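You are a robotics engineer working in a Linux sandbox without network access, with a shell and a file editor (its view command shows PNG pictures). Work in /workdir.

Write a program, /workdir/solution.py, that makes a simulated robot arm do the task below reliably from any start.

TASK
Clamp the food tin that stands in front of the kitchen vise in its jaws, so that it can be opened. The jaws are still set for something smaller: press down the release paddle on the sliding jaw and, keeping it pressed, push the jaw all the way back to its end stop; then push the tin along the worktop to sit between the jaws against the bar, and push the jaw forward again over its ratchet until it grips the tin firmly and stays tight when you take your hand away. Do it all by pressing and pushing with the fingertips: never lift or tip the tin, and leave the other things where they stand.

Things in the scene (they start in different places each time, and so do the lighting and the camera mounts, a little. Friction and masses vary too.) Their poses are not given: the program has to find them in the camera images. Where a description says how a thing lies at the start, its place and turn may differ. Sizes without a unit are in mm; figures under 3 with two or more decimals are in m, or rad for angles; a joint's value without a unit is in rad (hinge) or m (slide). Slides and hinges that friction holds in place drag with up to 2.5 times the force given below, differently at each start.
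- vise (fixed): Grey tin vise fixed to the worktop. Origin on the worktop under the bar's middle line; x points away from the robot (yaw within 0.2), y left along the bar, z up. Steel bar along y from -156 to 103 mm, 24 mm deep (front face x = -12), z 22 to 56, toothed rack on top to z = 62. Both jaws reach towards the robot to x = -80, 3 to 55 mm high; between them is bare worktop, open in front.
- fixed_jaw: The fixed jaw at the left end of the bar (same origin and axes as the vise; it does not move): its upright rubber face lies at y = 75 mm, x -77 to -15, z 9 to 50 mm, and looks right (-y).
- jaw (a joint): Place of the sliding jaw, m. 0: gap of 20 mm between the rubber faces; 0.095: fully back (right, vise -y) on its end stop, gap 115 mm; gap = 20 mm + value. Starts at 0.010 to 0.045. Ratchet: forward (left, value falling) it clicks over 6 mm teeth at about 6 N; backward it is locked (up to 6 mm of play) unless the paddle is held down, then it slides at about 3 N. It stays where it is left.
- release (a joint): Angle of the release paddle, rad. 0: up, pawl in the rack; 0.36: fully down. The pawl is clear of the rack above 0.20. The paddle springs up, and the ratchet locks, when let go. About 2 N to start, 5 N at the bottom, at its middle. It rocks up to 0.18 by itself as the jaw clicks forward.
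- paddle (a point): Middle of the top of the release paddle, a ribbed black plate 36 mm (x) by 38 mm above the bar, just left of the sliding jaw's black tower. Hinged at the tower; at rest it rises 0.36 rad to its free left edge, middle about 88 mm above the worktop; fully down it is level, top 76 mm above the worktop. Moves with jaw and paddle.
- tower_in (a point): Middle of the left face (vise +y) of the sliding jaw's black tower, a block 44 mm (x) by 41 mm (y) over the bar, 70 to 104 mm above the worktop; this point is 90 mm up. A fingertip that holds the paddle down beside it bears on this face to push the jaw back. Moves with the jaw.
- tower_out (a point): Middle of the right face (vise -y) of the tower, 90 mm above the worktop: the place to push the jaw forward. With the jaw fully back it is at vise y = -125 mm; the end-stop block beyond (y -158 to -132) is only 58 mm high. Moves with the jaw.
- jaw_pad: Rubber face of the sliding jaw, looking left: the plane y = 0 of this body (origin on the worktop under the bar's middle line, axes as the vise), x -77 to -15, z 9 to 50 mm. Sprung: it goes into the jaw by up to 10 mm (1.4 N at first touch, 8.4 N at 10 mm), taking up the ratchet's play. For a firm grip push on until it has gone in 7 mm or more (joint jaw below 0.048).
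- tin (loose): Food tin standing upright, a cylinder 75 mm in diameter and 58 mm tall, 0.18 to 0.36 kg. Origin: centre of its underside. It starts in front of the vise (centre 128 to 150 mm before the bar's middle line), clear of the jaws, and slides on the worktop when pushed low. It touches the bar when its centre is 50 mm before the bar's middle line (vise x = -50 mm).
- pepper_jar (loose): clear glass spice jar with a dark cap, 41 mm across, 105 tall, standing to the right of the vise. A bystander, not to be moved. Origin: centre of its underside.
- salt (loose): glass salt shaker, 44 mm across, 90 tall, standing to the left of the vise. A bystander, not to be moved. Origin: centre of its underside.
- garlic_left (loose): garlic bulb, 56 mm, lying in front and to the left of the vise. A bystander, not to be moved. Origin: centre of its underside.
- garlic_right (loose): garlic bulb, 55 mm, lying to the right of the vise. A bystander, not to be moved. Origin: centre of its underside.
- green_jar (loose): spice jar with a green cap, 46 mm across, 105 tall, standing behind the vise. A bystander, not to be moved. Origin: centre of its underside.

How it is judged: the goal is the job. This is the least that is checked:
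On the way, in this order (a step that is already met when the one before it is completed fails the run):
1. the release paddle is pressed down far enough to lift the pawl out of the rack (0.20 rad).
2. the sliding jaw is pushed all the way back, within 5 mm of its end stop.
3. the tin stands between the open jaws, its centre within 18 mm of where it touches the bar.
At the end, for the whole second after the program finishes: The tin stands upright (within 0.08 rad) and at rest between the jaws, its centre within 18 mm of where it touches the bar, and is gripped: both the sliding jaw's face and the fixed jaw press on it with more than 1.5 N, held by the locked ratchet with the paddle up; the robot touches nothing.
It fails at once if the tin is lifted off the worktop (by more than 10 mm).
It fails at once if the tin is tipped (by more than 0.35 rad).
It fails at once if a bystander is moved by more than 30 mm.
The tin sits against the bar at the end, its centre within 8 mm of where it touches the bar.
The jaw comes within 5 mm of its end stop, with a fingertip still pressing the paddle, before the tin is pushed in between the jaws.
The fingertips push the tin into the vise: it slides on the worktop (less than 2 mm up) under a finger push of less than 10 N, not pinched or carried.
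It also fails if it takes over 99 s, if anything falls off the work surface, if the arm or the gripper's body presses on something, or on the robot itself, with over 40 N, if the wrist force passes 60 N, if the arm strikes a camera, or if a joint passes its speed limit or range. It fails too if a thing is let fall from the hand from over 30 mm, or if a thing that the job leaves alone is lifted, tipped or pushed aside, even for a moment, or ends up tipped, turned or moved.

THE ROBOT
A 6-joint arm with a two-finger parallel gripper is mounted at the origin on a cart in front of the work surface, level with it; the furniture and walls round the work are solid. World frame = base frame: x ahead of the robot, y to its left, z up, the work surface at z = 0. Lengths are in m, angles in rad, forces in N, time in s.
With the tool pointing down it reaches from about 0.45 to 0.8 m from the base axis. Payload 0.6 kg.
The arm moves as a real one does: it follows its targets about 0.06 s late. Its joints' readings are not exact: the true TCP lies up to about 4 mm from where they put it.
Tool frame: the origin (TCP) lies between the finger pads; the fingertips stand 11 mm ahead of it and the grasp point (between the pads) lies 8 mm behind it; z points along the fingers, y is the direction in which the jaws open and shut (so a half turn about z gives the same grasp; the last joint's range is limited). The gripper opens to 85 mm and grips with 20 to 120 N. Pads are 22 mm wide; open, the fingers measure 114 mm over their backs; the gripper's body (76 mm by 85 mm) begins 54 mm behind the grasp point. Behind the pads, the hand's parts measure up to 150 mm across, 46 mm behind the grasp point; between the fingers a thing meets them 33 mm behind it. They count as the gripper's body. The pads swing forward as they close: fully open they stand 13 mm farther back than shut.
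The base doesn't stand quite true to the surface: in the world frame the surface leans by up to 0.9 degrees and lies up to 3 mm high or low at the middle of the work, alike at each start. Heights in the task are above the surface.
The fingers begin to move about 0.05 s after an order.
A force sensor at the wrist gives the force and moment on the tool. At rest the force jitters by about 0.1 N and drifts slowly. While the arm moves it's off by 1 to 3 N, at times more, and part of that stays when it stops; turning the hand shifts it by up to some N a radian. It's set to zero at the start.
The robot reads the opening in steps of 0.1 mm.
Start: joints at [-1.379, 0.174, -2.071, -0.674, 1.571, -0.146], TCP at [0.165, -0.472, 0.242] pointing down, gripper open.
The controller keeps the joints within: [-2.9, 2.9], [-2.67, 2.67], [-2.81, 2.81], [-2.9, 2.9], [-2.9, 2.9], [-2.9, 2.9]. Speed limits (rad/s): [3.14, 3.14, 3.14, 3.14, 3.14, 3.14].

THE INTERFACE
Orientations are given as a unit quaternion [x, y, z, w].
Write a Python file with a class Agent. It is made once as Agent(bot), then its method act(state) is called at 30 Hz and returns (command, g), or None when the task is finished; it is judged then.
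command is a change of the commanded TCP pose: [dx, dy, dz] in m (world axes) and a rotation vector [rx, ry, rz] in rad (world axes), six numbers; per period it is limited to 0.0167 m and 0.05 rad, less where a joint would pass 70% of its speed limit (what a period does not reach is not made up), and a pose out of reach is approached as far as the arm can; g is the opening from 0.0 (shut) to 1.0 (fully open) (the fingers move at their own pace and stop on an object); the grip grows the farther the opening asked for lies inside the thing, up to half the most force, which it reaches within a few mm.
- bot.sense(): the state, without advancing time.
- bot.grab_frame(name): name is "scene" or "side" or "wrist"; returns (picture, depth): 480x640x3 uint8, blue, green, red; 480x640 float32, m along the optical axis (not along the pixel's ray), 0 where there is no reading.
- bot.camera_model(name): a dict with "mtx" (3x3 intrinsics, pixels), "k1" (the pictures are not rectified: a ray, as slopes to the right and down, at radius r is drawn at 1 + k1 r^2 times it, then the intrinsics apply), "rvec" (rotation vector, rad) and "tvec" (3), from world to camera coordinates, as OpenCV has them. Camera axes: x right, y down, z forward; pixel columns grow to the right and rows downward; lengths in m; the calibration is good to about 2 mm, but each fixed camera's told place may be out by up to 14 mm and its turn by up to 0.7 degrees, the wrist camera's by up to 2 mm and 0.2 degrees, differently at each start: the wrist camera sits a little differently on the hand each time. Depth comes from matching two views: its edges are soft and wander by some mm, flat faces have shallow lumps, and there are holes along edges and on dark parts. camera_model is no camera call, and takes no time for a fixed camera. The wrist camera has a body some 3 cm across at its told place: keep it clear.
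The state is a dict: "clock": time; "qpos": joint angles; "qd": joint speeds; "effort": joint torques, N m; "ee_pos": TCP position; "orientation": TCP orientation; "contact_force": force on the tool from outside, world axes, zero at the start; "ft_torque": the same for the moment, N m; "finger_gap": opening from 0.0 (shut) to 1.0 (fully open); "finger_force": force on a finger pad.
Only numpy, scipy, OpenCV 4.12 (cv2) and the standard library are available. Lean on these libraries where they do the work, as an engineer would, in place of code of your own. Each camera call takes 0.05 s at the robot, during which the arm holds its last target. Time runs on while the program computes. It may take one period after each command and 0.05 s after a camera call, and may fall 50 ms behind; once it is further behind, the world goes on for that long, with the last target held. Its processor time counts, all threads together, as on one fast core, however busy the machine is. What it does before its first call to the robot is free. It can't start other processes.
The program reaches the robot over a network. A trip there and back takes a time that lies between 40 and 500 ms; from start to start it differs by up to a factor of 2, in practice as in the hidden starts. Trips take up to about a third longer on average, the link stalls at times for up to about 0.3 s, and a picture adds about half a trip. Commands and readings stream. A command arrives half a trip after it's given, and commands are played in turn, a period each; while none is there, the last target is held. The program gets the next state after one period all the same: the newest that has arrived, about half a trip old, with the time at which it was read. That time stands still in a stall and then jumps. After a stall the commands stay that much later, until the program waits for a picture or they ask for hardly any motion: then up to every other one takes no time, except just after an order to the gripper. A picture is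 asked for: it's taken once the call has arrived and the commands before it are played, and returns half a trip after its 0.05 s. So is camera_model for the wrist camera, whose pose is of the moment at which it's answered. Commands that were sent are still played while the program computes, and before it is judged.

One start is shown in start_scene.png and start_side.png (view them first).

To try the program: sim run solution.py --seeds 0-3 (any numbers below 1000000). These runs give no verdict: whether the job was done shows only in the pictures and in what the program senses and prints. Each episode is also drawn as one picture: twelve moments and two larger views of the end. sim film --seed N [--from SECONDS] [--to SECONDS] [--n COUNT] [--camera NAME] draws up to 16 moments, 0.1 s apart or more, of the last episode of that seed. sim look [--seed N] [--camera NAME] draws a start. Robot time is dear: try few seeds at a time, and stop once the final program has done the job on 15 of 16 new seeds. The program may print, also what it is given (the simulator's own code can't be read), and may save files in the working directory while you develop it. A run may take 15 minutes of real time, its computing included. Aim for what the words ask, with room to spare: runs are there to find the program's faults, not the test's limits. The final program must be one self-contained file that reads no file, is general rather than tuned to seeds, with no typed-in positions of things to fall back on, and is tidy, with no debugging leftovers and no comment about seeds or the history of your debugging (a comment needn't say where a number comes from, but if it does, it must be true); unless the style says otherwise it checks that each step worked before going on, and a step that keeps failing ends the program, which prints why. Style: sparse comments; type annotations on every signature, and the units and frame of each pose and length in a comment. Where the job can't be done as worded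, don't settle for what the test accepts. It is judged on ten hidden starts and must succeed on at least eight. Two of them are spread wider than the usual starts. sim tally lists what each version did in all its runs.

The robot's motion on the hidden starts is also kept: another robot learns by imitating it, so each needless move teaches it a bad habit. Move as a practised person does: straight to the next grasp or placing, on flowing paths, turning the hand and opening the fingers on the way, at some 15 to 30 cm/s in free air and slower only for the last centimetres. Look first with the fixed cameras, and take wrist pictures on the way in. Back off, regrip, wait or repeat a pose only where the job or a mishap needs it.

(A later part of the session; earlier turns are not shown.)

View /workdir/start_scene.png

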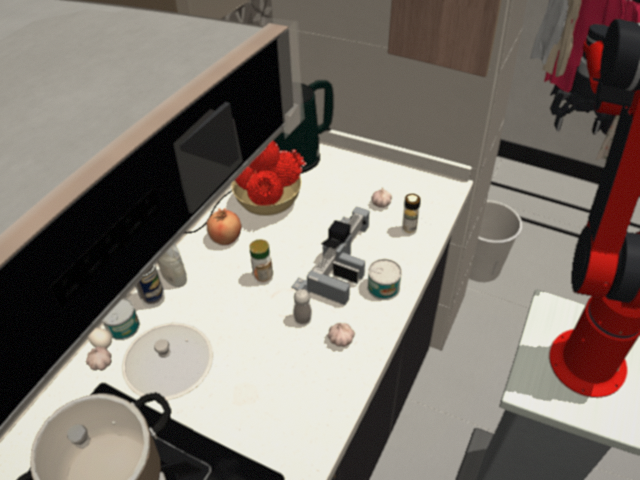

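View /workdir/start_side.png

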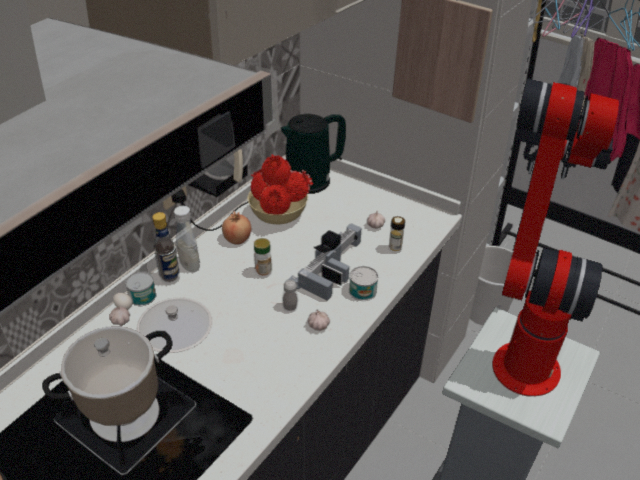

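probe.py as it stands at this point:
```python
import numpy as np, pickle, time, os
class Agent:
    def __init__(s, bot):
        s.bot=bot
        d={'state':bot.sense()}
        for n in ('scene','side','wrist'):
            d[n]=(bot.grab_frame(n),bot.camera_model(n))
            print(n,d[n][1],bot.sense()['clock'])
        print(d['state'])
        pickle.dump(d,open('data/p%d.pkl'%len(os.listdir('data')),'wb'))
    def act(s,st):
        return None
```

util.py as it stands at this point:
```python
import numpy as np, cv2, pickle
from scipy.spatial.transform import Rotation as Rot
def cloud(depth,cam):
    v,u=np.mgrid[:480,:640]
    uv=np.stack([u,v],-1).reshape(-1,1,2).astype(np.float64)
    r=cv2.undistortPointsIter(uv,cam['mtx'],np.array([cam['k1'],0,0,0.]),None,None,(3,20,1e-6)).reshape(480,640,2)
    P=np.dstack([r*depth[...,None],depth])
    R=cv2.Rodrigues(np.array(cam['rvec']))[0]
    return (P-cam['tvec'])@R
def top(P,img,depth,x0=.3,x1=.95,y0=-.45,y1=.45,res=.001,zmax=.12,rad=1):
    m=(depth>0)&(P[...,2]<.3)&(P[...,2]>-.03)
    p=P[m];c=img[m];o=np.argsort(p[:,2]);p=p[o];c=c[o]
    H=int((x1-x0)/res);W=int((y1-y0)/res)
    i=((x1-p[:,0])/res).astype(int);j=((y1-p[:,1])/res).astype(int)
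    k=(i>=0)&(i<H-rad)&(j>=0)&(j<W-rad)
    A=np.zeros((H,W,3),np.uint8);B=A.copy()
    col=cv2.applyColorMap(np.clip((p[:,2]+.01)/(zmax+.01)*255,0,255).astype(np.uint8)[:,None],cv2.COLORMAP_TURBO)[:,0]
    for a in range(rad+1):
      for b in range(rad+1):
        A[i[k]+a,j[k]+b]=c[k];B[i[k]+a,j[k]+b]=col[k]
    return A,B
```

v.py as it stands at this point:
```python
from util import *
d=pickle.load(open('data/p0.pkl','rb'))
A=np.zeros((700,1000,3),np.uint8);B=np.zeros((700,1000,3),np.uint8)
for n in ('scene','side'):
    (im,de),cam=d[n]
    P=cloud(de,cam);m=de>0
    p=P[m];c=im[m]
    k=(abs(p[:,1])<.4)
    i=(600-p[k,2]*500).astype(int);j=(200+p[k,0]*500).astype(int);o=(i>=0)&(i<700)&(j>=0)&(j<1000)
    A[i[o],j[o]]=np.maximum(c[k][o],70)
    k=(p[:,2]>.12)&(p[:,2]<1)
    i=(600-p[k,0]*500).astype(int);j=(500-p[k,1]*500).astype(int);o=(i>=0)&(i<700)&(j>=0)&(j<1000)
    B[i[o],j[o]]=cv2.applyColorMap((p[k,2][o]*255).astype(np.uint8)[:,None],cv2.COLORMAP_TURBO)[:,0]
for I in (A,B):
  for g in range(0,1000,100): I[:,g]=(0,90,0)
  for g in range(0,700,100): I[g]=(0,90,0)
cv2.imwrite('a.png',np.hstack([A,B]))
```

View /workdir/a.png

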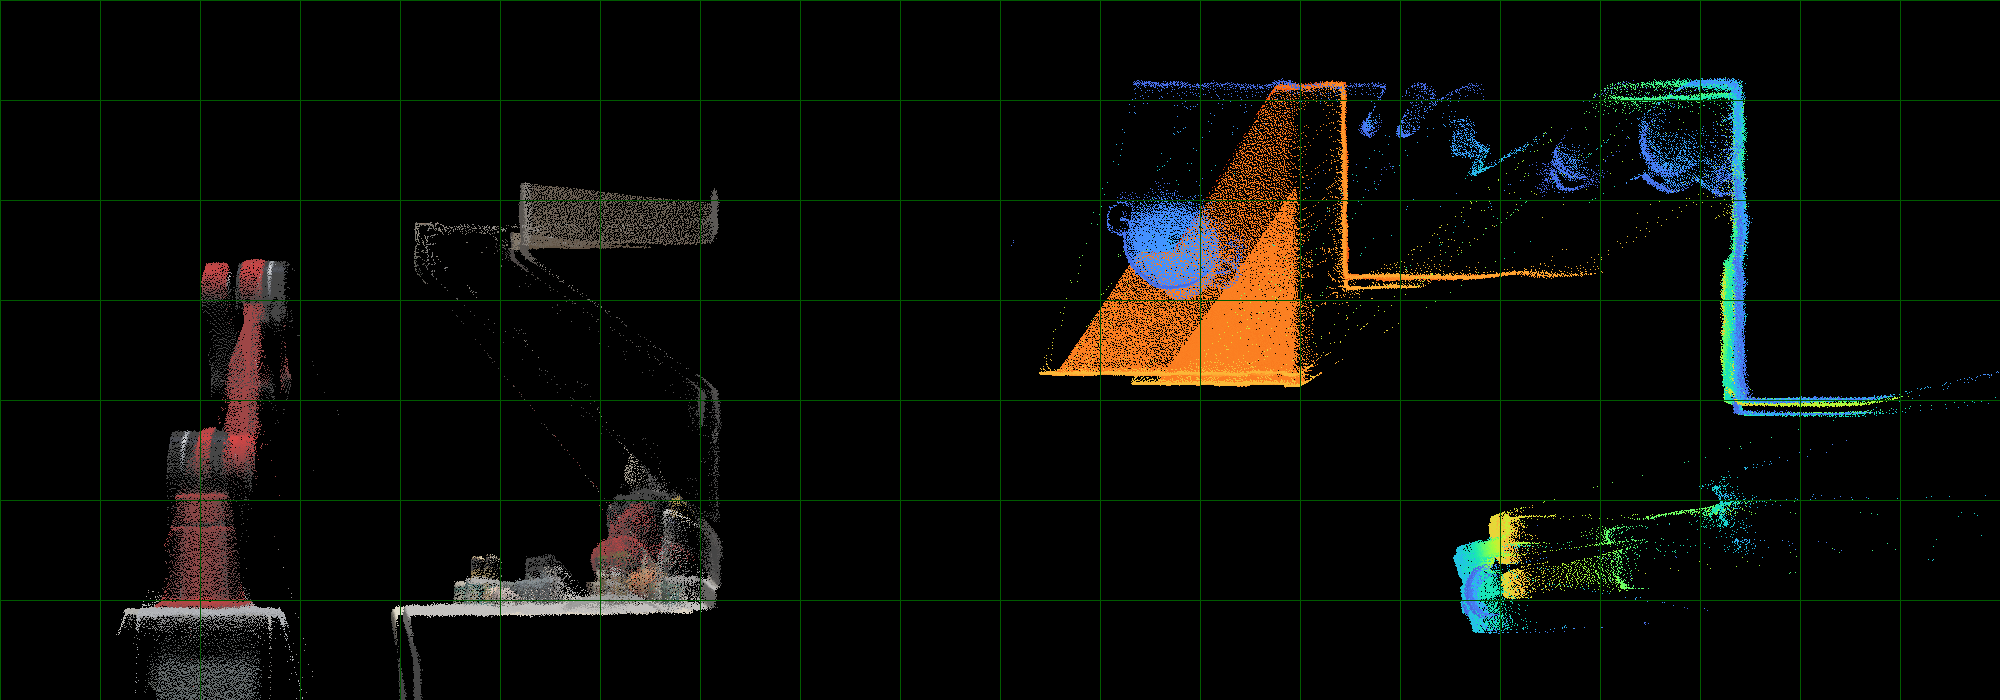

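```bash
cd /workdir; cat > probe.py <<'E'
import numpy as np, pickle, time, os
from scipy.spatial.transform import Rotation as Rot
DOWN=Rot.from_matrix(np.diag([1,-1,-1.]))
class Agent:
    def __init__(s, bot):
        s.bot=bot; s.st=bot.sense(); s.p=np.array(s.st['ee_pos']); s.R=Rot.from_quat(s.st['orientation']); s.g=1.
        s.d={'log':[],'pics':[]}; s.gen=s.run()
    def move(s,p,R,T):
        p0,R0=s.p.copy(),s.R; rv=(R*R0.inv()).as_rotvec(); n=int(T*30)
        for i in range(1,n+1):
            u=i/n;u=u*u*(3-2*u)
            q=p0+(np.array(p)-p0)*u;Q=Rot.from_rotvec(rv*u)*R0
            c=np.r_[q-s.p,(Q*s.R.inv()).as_rotvec()];s.p,s.R=q,Q
            yield c,s.g
    def pic(s,wait=0):
        for i in range(wait): yield np.zeros(6),s.g
        a=s.bot.sense()
        f=s.bot.grab_frame('wrist');b=s.bot.sense();c=s.bot.camera_model('wrist');e=s.bot.sense()
        print(a['clock'],b['clock'],e['clock'],s.p,b['ee_pos']-s.p,e['ee_pos']-s.p,e['qpos'].round(2),e['contact_force'].round(2))
        s.d['pics'].append((f,c,b,e))
    def run(s):
        for n in ('scene','side'): s.d[n]=(s.bot.grab_frame(n),s.bot.camera_model(n))
        s.g=0
        yield from s.move([.62,.05,.22],DOWN,3.2)
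        yield from s.pic()
        yield from s.pic(10)
        yield from s.move([.60,.03,.18],Rot.from_rotvec([0,-.25,0])*DOWN,1)
        yield from s.pic(5)
        yield from s.move([.67,.03,.16],DOWN,1)
        yield from s.pic(5)
        s.g=.3
        yield from s.move([.45,.05,.12],DOWN,1.5)
        yield from s.pic(5)
        yield from s.move([.45,.05,.10],Rot.from_rotvec([0,-.2,0])*DOWN,1)
        yield from s.pic(5)
        pickle.dump(s.d,open('data/q%d.pkl'%len([f for f in os.listdir('data') if f[0]=='q']),'wb'))
    def act(s,st):
        s.d['log'].append((st,s.p.copy(),s.R.as_quat()))
        return next(s.gen,None)
E
sim run probe.py --seeds 0; ls pics; cat > v.py <<'E'
from util import *
d=pickle.load(open('data/q0.pkl','rb'))
ims=[np.vstack([f[0],cv2.applyColorMap(np.clip(f[1]*600,0,255).astype(np.uint8),cv2.COLORMAP_TURBO)]) for f,c,b,e in d['pics']]
cv2.imwrite('a.png',np.hstack([ims[i] for i in (1,2,3)]))
E
python3 v.py
```

View /workdir/a.png

```text
seed 0: ran (16.65 s)
  peaks (forces smoothed over 0.04 s; joint_speed as a share of its limit): {'wrist_N': 1.26, 'joint_speed': 0.33}
  printed:
    4.175 4.75 5.0917 [0.62 0.05 0.22] [ 0.00060477 -0.00470014  0.00728773] [ 0.00093165 -0.00480632  0.00769178] [-0.04  0.49 -1.68 -0.62  1.57 -0.04] [-1.32 -0.31 -0.41]
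    5.4667 6.0417 6.3917 [0.62 0.05 0.22] [ 0.00095559 -0.00502518  0.00770995] [ 0.0009569  -0.00499364  0.00774543] [-0.04  0.49 -1.68 -0.62  1.57 -0.04] [-1.32 -0.44 -0.27]
    7.525 8.0917 8.4333 [0.6  0.03 0.18] [ 0.00142806 -0.00525519  0.00865551] [ 0.00107247 -0.00518768  0.00794969] [-0.09  0.56 -2.04 -1.31  1.59 -0.08] [-1.14 -0.38 -0.34]
    9.6 10.175 10.5083 [0.67 0.03 0.16] [ 0.00056545 -0.00501856  0.00678422] [ 0.00091006 -0.00500477  0.00765991] [-0.07  0.7  -1.54 -0.69  1.57 -0.07] [-1.2  -0.33 -0.19]
    12.175 12.75 13.0917 [0.45 0.05 0.12] [ 0.00155194 -0.00499543  0.00849027] [ 0.00107398 -0.00495451  0.00791292] [-0.06  0.42 -2.41 -1.27  1.57 -0.06] [-0.99 -0.24 -0.15]
    14.2333 14.825 15.1833 [0.45 0.05 0.1 ] [ 0.00120779 -0.00498975  0.007796  ] [ 0.00102171 -0.00502576  0.00781875] [-0.07  0.71 -2.56 -1.92  1.58 -0.07] [-1.18 -0.33 -0.39]
seed 0 drawn, picture: /workdir/pics/film_4_0.png
1 run
film_4_0.png
```

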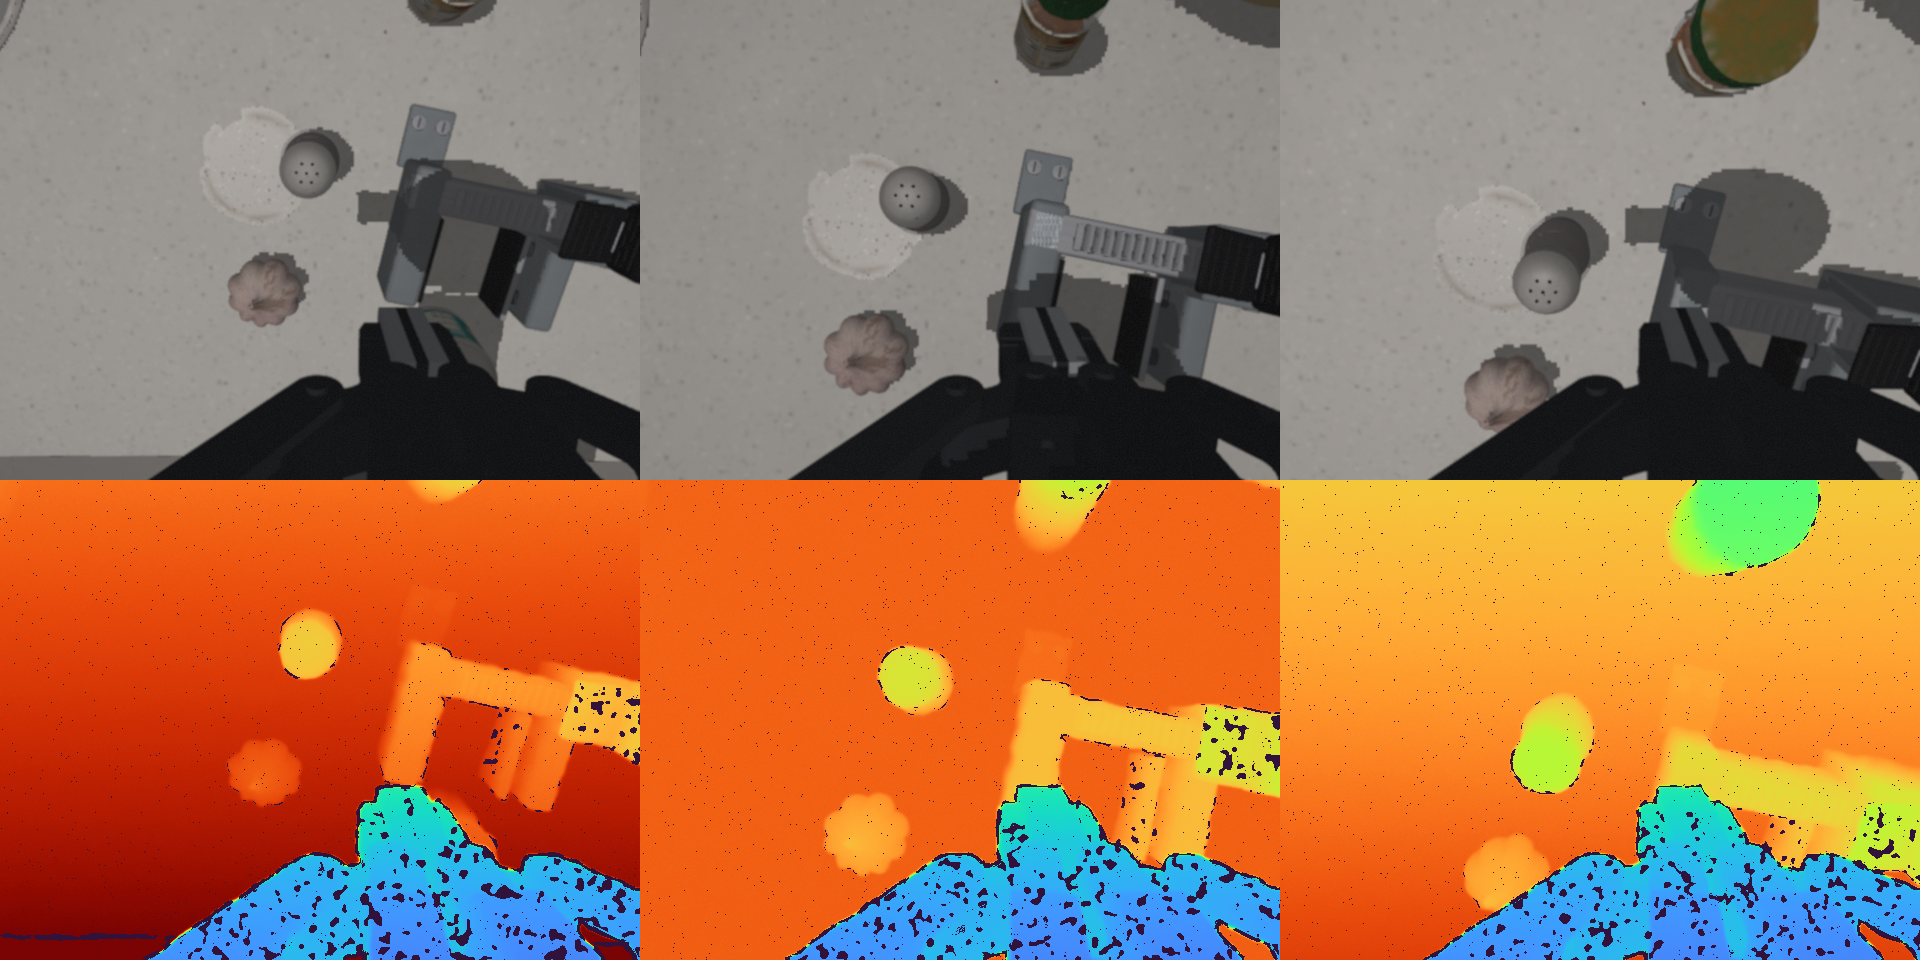

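```bash
cd /workdir; cat > v.py <<'E'
from util import *
np.set_printoptions(precision=4,suppress=True,linewidth=170)
d=pickle.load(open('data/q0.pkl','rb'))
rows=[]
for (im,de),cam in [d['scene'],d['pics'][1][:2],d['pics'][5][:2]]:
    rows.append(np.vstack(top(cloud(de,cam),im,de,.4,.85,-.3,.3)))
cv2.imwrite('a.png',np.hstack(rows))
for f,c,b,e in d['pics']:
    R=cv2.Rodrigues(c['rvec'])[0];o=-R.T@c['tvec'];T=Rot.from_quat(e['orientation']).as_matrix()
    print(T.T@(o-e['ee_pos']),Rot.from_matrix(T.T@R.T).as_rotvec(),Rot.from_matrix(T@np.diag([1,-1,-1])).as_rotvec())
for i,(st,p,q) in enumerate(d['log'][:125]):
    if i%3==0: print(i,round(st['clock'],3),st['ee_pos'],p,st['contact_force'].round(1),round(st['finger_gap'],3),round(st['finger_force'],1))
E
python3 v.py
```

View /workdir/a.png

View /workdir/pics/film_4_0.png

```text
[ 0.0716 -0.0238 -0.1325] [-0.2219 -0.2215  1.5589] [-0.0029 -0.0196  0.0003]
[ 0.0716 -0.0238 -0.1324] [-0.2219 -0.2215  1.559 ] [-0.0029 -0.0196  0.    ]
[ 0.0716 -0.0238 -0.1325] [-0.2219 -0.2215  1.559 ] [-0.0031 -0.27   -0.0005]
[ 0.0716 -0.0238 -0.1325] [-0.2219 -0.2215  1.559 ] [-0.0029 -0.0196  0.0001]
[ 0.0716 -0.0238 -0.1324] [-0.222  -0.2215  1.5589] [-0.0029 -0.02    0.0001]
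[ 0.0716 -0.0238 -0.1324] [-0.222  -0.2215  1.559 ] [-0.0029 -0.2198 -0.0003]
0 0.0 [ 0.1642 -0.4669  0.2344] [ 0.1642 -0.4669  0.2344] [0. 0. 0.] 1.001 0.0
3 1.067 [ 0.1642 -0.4668  0.2343] [ 0.1655 -0.4654  0.2344] [-0.   0.2 -0.3] 1.001 0.0
6 1.175 [ 0.1642 -0.4668  0.2343] [ 0.1693 -0.4611  0.2343] [-0.  -0.  -0.3] 1.001 0.0
9 1.267 [ 0.1642 -0.4667  0.2342] [ 0.1755 -0.4541  0.2341] [ 0.   0.2 -0.4] 1.001 0.0
12 1.375 [ 0.1642 -0.4668  0.2343] [ 0.1838 -0.4447  0.2338] [ 0.  -0.  -0.4] 0.983 0.0
15 1.467 [ 0.1653 -0.4663  0.2352] [ 0.1941 -0.433   0.2335] [-0.2  0.  -0.9] 0.844 0.0
18 1.558 [ 0.169  -0.4646  0.2382] [ 0.2063 -0.4192  0.2331] [-0.9 -0.1  0. ] 0.691 0.0
21 1.667 [ 0.1745 -0.4594  0.2398] [ 0.2201 -0.4035  0.2327] [-0.8 -1.  -0.3] 0.5 0.0
24 1.767 [ 0.1829 -0.4507  0.2405] [ 0.2354 -0.3861  0.2322] [-0.7  0.8 -0.8] 0.315 0.0
27 1.858 [ 0.1922 -0.4405  0.2408] [ 0.2521 -0.3672  0.2317] [ 0.3 -0.8 -0.5] 0.144 0.0
30 1.975 [ 0.2062 -0.4249  0.2407] [ 0.2699 -0.347   0.2311] [-0.4 -0.7 -0.3] 0.0 0.0
33 2.075 [ 0.2199 -0.4094  0.2404] [ 0.2888 -0.3256  0.2305] [-0.5 -0.2 -0.6] 0.0 0.0
36 2.158 [ 0.2324 -0.3951  0.24  ] [ 0.3084 -0.3033  0.2299] [-1.1  0.1 -0.7] 0.0 0.0
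39 2.275 [ 0.2516 -0.3734  0.2396] [ 0.3288 -0.2803  0.2292] [0.2 0.4 0.1] 0.0 0.0
42 2.367 [ 0.2678 -0.355   0.2392] [ 0.3496 -0.2567  0.2286] [-1.1  0.1 -0.7] 0.0 0.0
45 2.467 [ 0.2864 -0.3338  0.2386] [ 0.3708 -0.2326  0.2279] [-0.7  0.4 -0.2] 0.0 0.0
48 2.575 [ 0.3075 -0.3098  0.238 ] [ 0.3921 -0.2084  0.2272] [-1.2 -0.1  0. ] 0.0 0.0
51 2.667 [ 0.326  -0.2887  0.2374] [ 0.4134 -0.1842  0.2265] [-0.6  0.  -0.7] 0.0 0.0
54 2.767 [ 0.3468 -0.2651  0.2374] [ 0.4346 -0.1602  0.2259] [ 0.6  1.2 -0.8] 0.0 0.0
57 2.867 [ 0.3672 -0.2406  0.236 ] [ 0.4555 -0.1366  0.2252] [-0.7 -0.5 -0.3] 0.0 0.0
60 2.967 [ 0.3886 -0.2166  0.2355] [ 0.4758 -0.1135  0.2246] [-0.3  0.4  0.4] 0.0 0.0
63 3.067 [ 0.4099 -0.1923  0.2347] [ 0.4955 -0.0912  0.2239] [-0.9  0.7 -0.1] 0.0 0.0
66 3.175 [ 0.4328 -0.1662  0.2339] [ 0.5143 -0.0699  0.2234] [-1.1 -0.2 -1.1] 0.0 0.0
69 3.25 [ 0.4485 -0.1484  0.2334] [ 0.5321 -0.0497  0.2228] [-0.8 -0.3 -0. ] 0.0 0.0
72 3.375 [ 0.4743 -0.1195  0.2328] [ 0.5488 -0.0308  0.2223] [-1.5 -0.7 -0.7] 0.0 0.0
75 3.458 [ 0.4906 -0.1008  0.232 ] [ 0.5641 -0.0134  0.2218] [-0.9  0.1 -0.1] 0.0 0.0
78 3.55 [ 0.5081 -0.0809  0.2313] [0.5779 0.0023 0.2213] [-0.5 -0.9 -1.2] 0.0 0.0
81 3.675 [ 0.5306 -0.0553  0.2303] [0.5901 0.0161 0.2209] [-1.8 -0.6 -0.3] 0.0 0.0
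84 3.767 [ 0.5459 -0.0378  0.2297] [0.6004 0.0278 0.2206] [-0.8 -0.5  0. ] 0.0 0.0
87 3.867 [ 0.5614 -0.0201  0.2289] [0.6087 0.0372 0.2204] [-0.4  0.2 -0.6] 0.0 0.0
90 3.975 [ 0.5765 -0.0028  0.2282] [0.6149 0.0442 0.2202] [-1.3 -0.2 -0.4] 0.0 0.0
93 4.058 [0.5869 0.009  0.2277] [0.6187 0.0485 0.22  ] [-0.9 -0.4  0.5] 0.0 0.0
96 4.175 [0.5993 0.0231 0.2271] [0.62 0.05 0.22] [-1.  -0.8 -0.2] 0.0 0.0
99 5.217 [0.621  0.0451 0.2278] [0.62 0.05 0.22] [-1.3 -0.5 -0.2] 0.0 0.0
102 5.325 [0.621  0.045  0.2278] [0.62 0.05 0.22] [-1.3 -0.4 -0.3] 0.0 0.0
105 5.433 [0.6209 0.045  0.2277] [0.62 0.05 0.22] [-1.3 -0.3 -0.4] 0.0 0.0
108 6.433 [0.621  0.045  0.2278] [0.6197 0.0497 0.2195] [-1.3 -0.4 -0.3] 0.0 0.0
111 6.55 [0.621  0.045  0.2277] [0.6185 0.0485 0.217 ] [-1.3 -0.4 -0.3] 0.0 0.0
114 6.65 [0.621  0.045  0.2278] [0.6165 0.0465 0.213 ] [-1.3 -0.4 -0.4] 0.0 0.0
117 6.758 [0.621  0.045  0.2277] [0.6139 0.0439 0.2078] [-1.3 -0.4 -0.2] 0.0 0.0
120 6.842 [0.6214 0.0448 0.228 ] [0.611 0.041 0.202] [-0.7 -0.3  0.2] 0.0 0.0
123 6.958 [0.6202 0.0431 0.2254] [0.608 0.038 0.196] [-1.3 -0.4  0.2] 0.0 0.0
```

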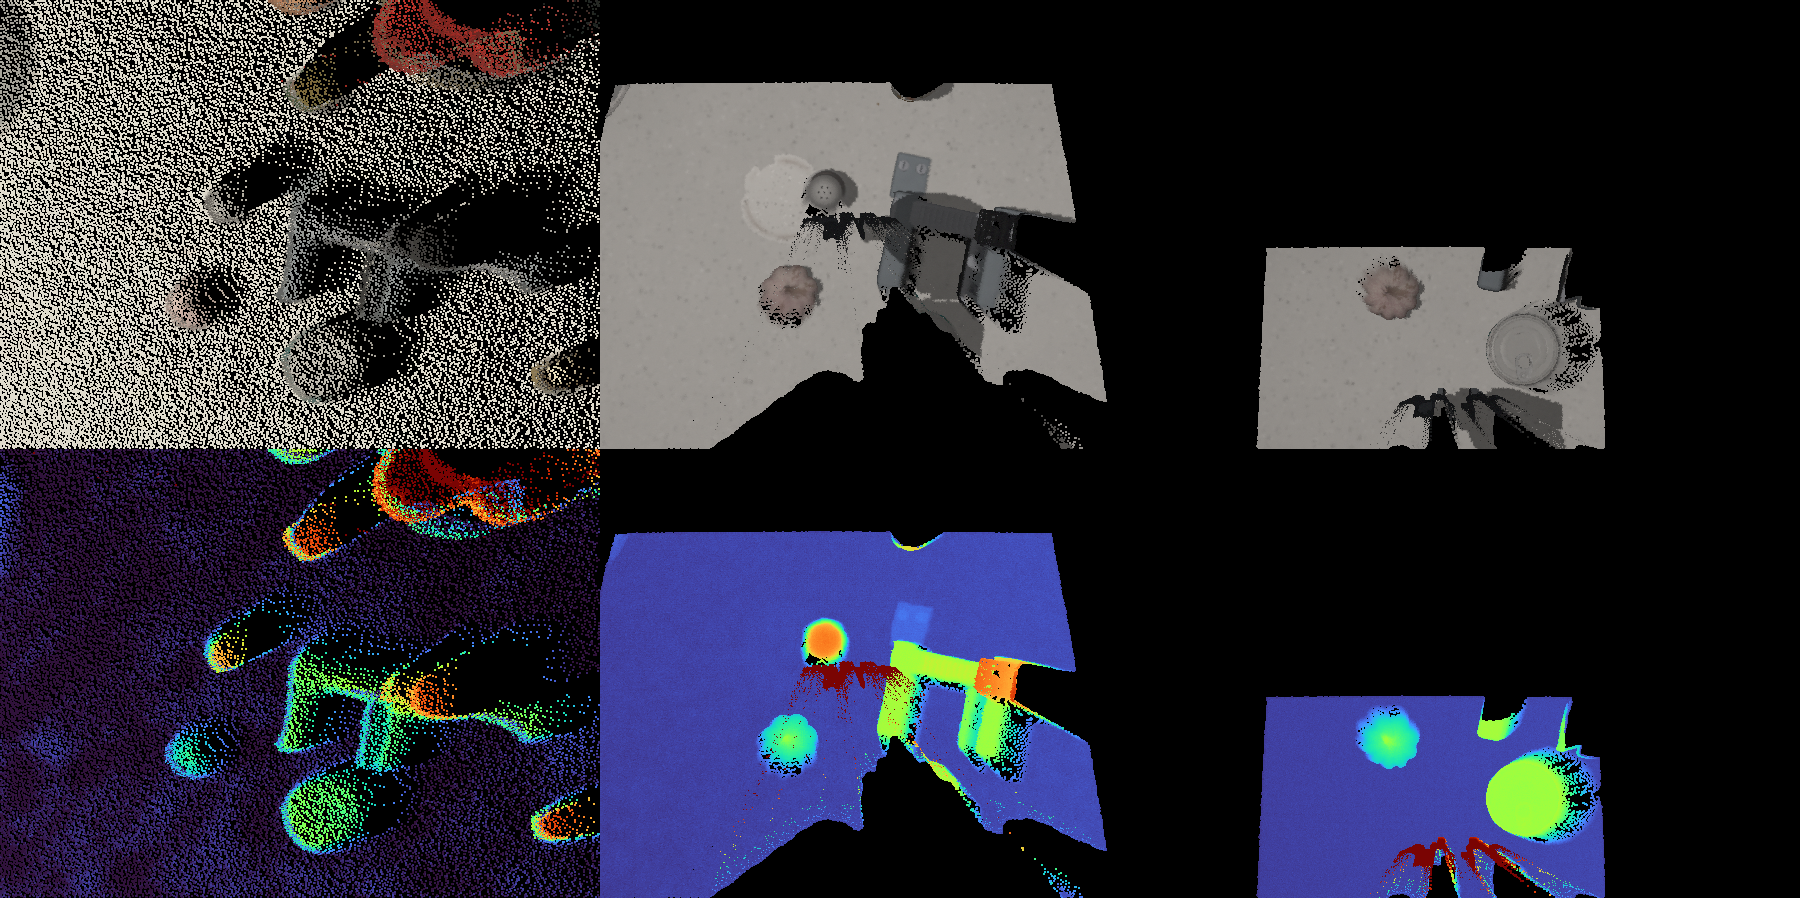

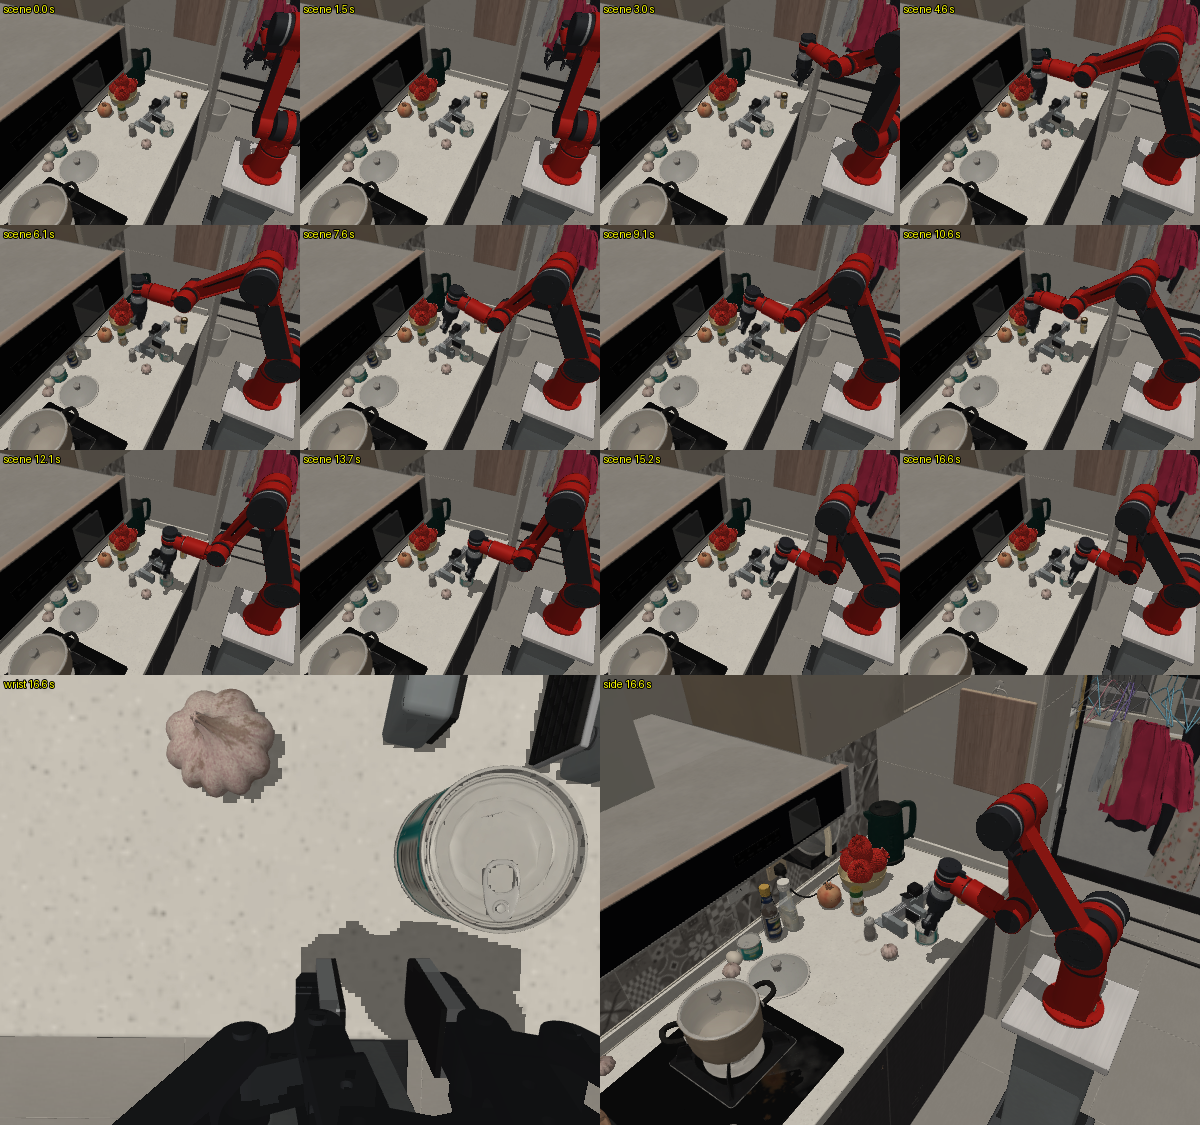

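```bash
cd /workdir; cat > v.py <<'E'
from util import *
from scipy.optimize import least_squares
np.set_printoptions(precision=4,suppress=True,linewidth=170)
d=pickle.load(open('data/q0.pkl','rb'))
q=np.array([s['qpos'] for s,_,_ in d['log']]);p=np.array([s['ee_pos'] for s,_,_ in d['log']])
r=p[:,0]*np.cos(q[:,0])+p[:,1]*np.sin(q[:,0]);t=-p[:,0]*np.sin(q[:,0])+p[:,1]*np.cos(q[:,0])
print('lateral',t.mean(),t.std())
def fk(k,q):
    a=q[...,1];b=a-q[...,2];c=b+q[...,3]
    return np.stack([k[0]*np.sin(a)+k[1]*np.sin(b)+k[2]*np.sin(c)+k[3]*np.cos(c),k[4]+k[0]*np.cos(a)+k[1]*np.cos(b)+k[2]*np.cos(c)-k[3]*np.sin(c)],-1)
s=least_squares(lambda k:(fk(k,q)-np.c_[r,p[:,2]]).ravel(),[.35,.35,.2,.25,.3]);k=s.x;print(k,abs(s.fun).max())
for tilt in (0,.1,.2):
  for x in (.38,.41,.44,.47):
    z=least_squares(lambda a:fk(k,np.array([0,a[0],a[1],np.pi/2-tilt-a[0]+a[1]]))-[x,.03],[.7,-2.4]).x
    print(tilt,x,z,np.pi/2-tilt-z[0]+z[1])
# finger shape
outs=[]
for i in (1,4):
    (im,de),c,b,e=d['pics'][i]
    P=cloud(de,c);T=Rot.from_quat(e['orientation']).as_matrix();Q=(P-e['ee_pos'])@T
    m=(de>0)&(de<.17);Q=Q[m]*1000;col=im[m]
    A=np.full((600,1200,3),255,np.uint8)
    for ax,o in((1,400),(0,1000)):
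        u=(o+Q[:,ax]*5).astype(int);v=(450+Q[:,2]*5).astype(int);k_=(u>=0)&(u<1200)&(v>=0)&(v<600)
        A[v[k_],u[k_]]=np.clip(col[k_].astype(int)*2,0,200)
    A[::50]=(0,200,0);A[:,::50]=(0,200,0);A[450]=(0,0,255);A[:,400]=A[:,1000]=(0,0,255)
    outs.append(A)
cv2.imwrite('a.png',np.vstack(outs))
(im,de),c,b,e=d['pics'][4]
cv2.imwrite('b.png',cv2.resize(np.clip(im[280:,250:]*2.5,0,255).astype(np.uint8),None,fx=3,fy=3))
E
python3 v.py
```

View /workdir/a.png

View /workdir/b.png

```text
lateral 0.07291386630109704 0.001333843547064657
[0.3564 0.2866 0.2091 0.2215 0.2916] 3.330972001125421e-05
0 0.38 [ 0.88   -2.6321] -1.9412729427790056
0 0.41 [ 0.8338 -2.5294] -1.7924149866222867
0 0.44 [ 0.8121 -2.4265] -1.6677688781365636
0 0.47 [ 0.807  -2.3224] -1.5585516152623822
0.1 0.38 [ 1.0559 -2.6794] -2.2645171042443617
0.1 0.41 [ 0.9731 -2.5805] -2.082743221577868
0.1 0.44 [ 0.9244 -2.4807] -1.9343447190964218
0.1 0.47 [ 0.8988 -2.3796] -1.8075516163490533
0.2 0.38 [ 1.2515 -2.6986] -2.579306381509848
0.2 0.41 [ 1.1353 -2.6072] -2.3716886391340726
0.2 0.44 [ 1.0596 -2.5131] -2.201883999936727
0.2 0.47 [ 1.0124 -2.4164] -2.0579959397309615
```

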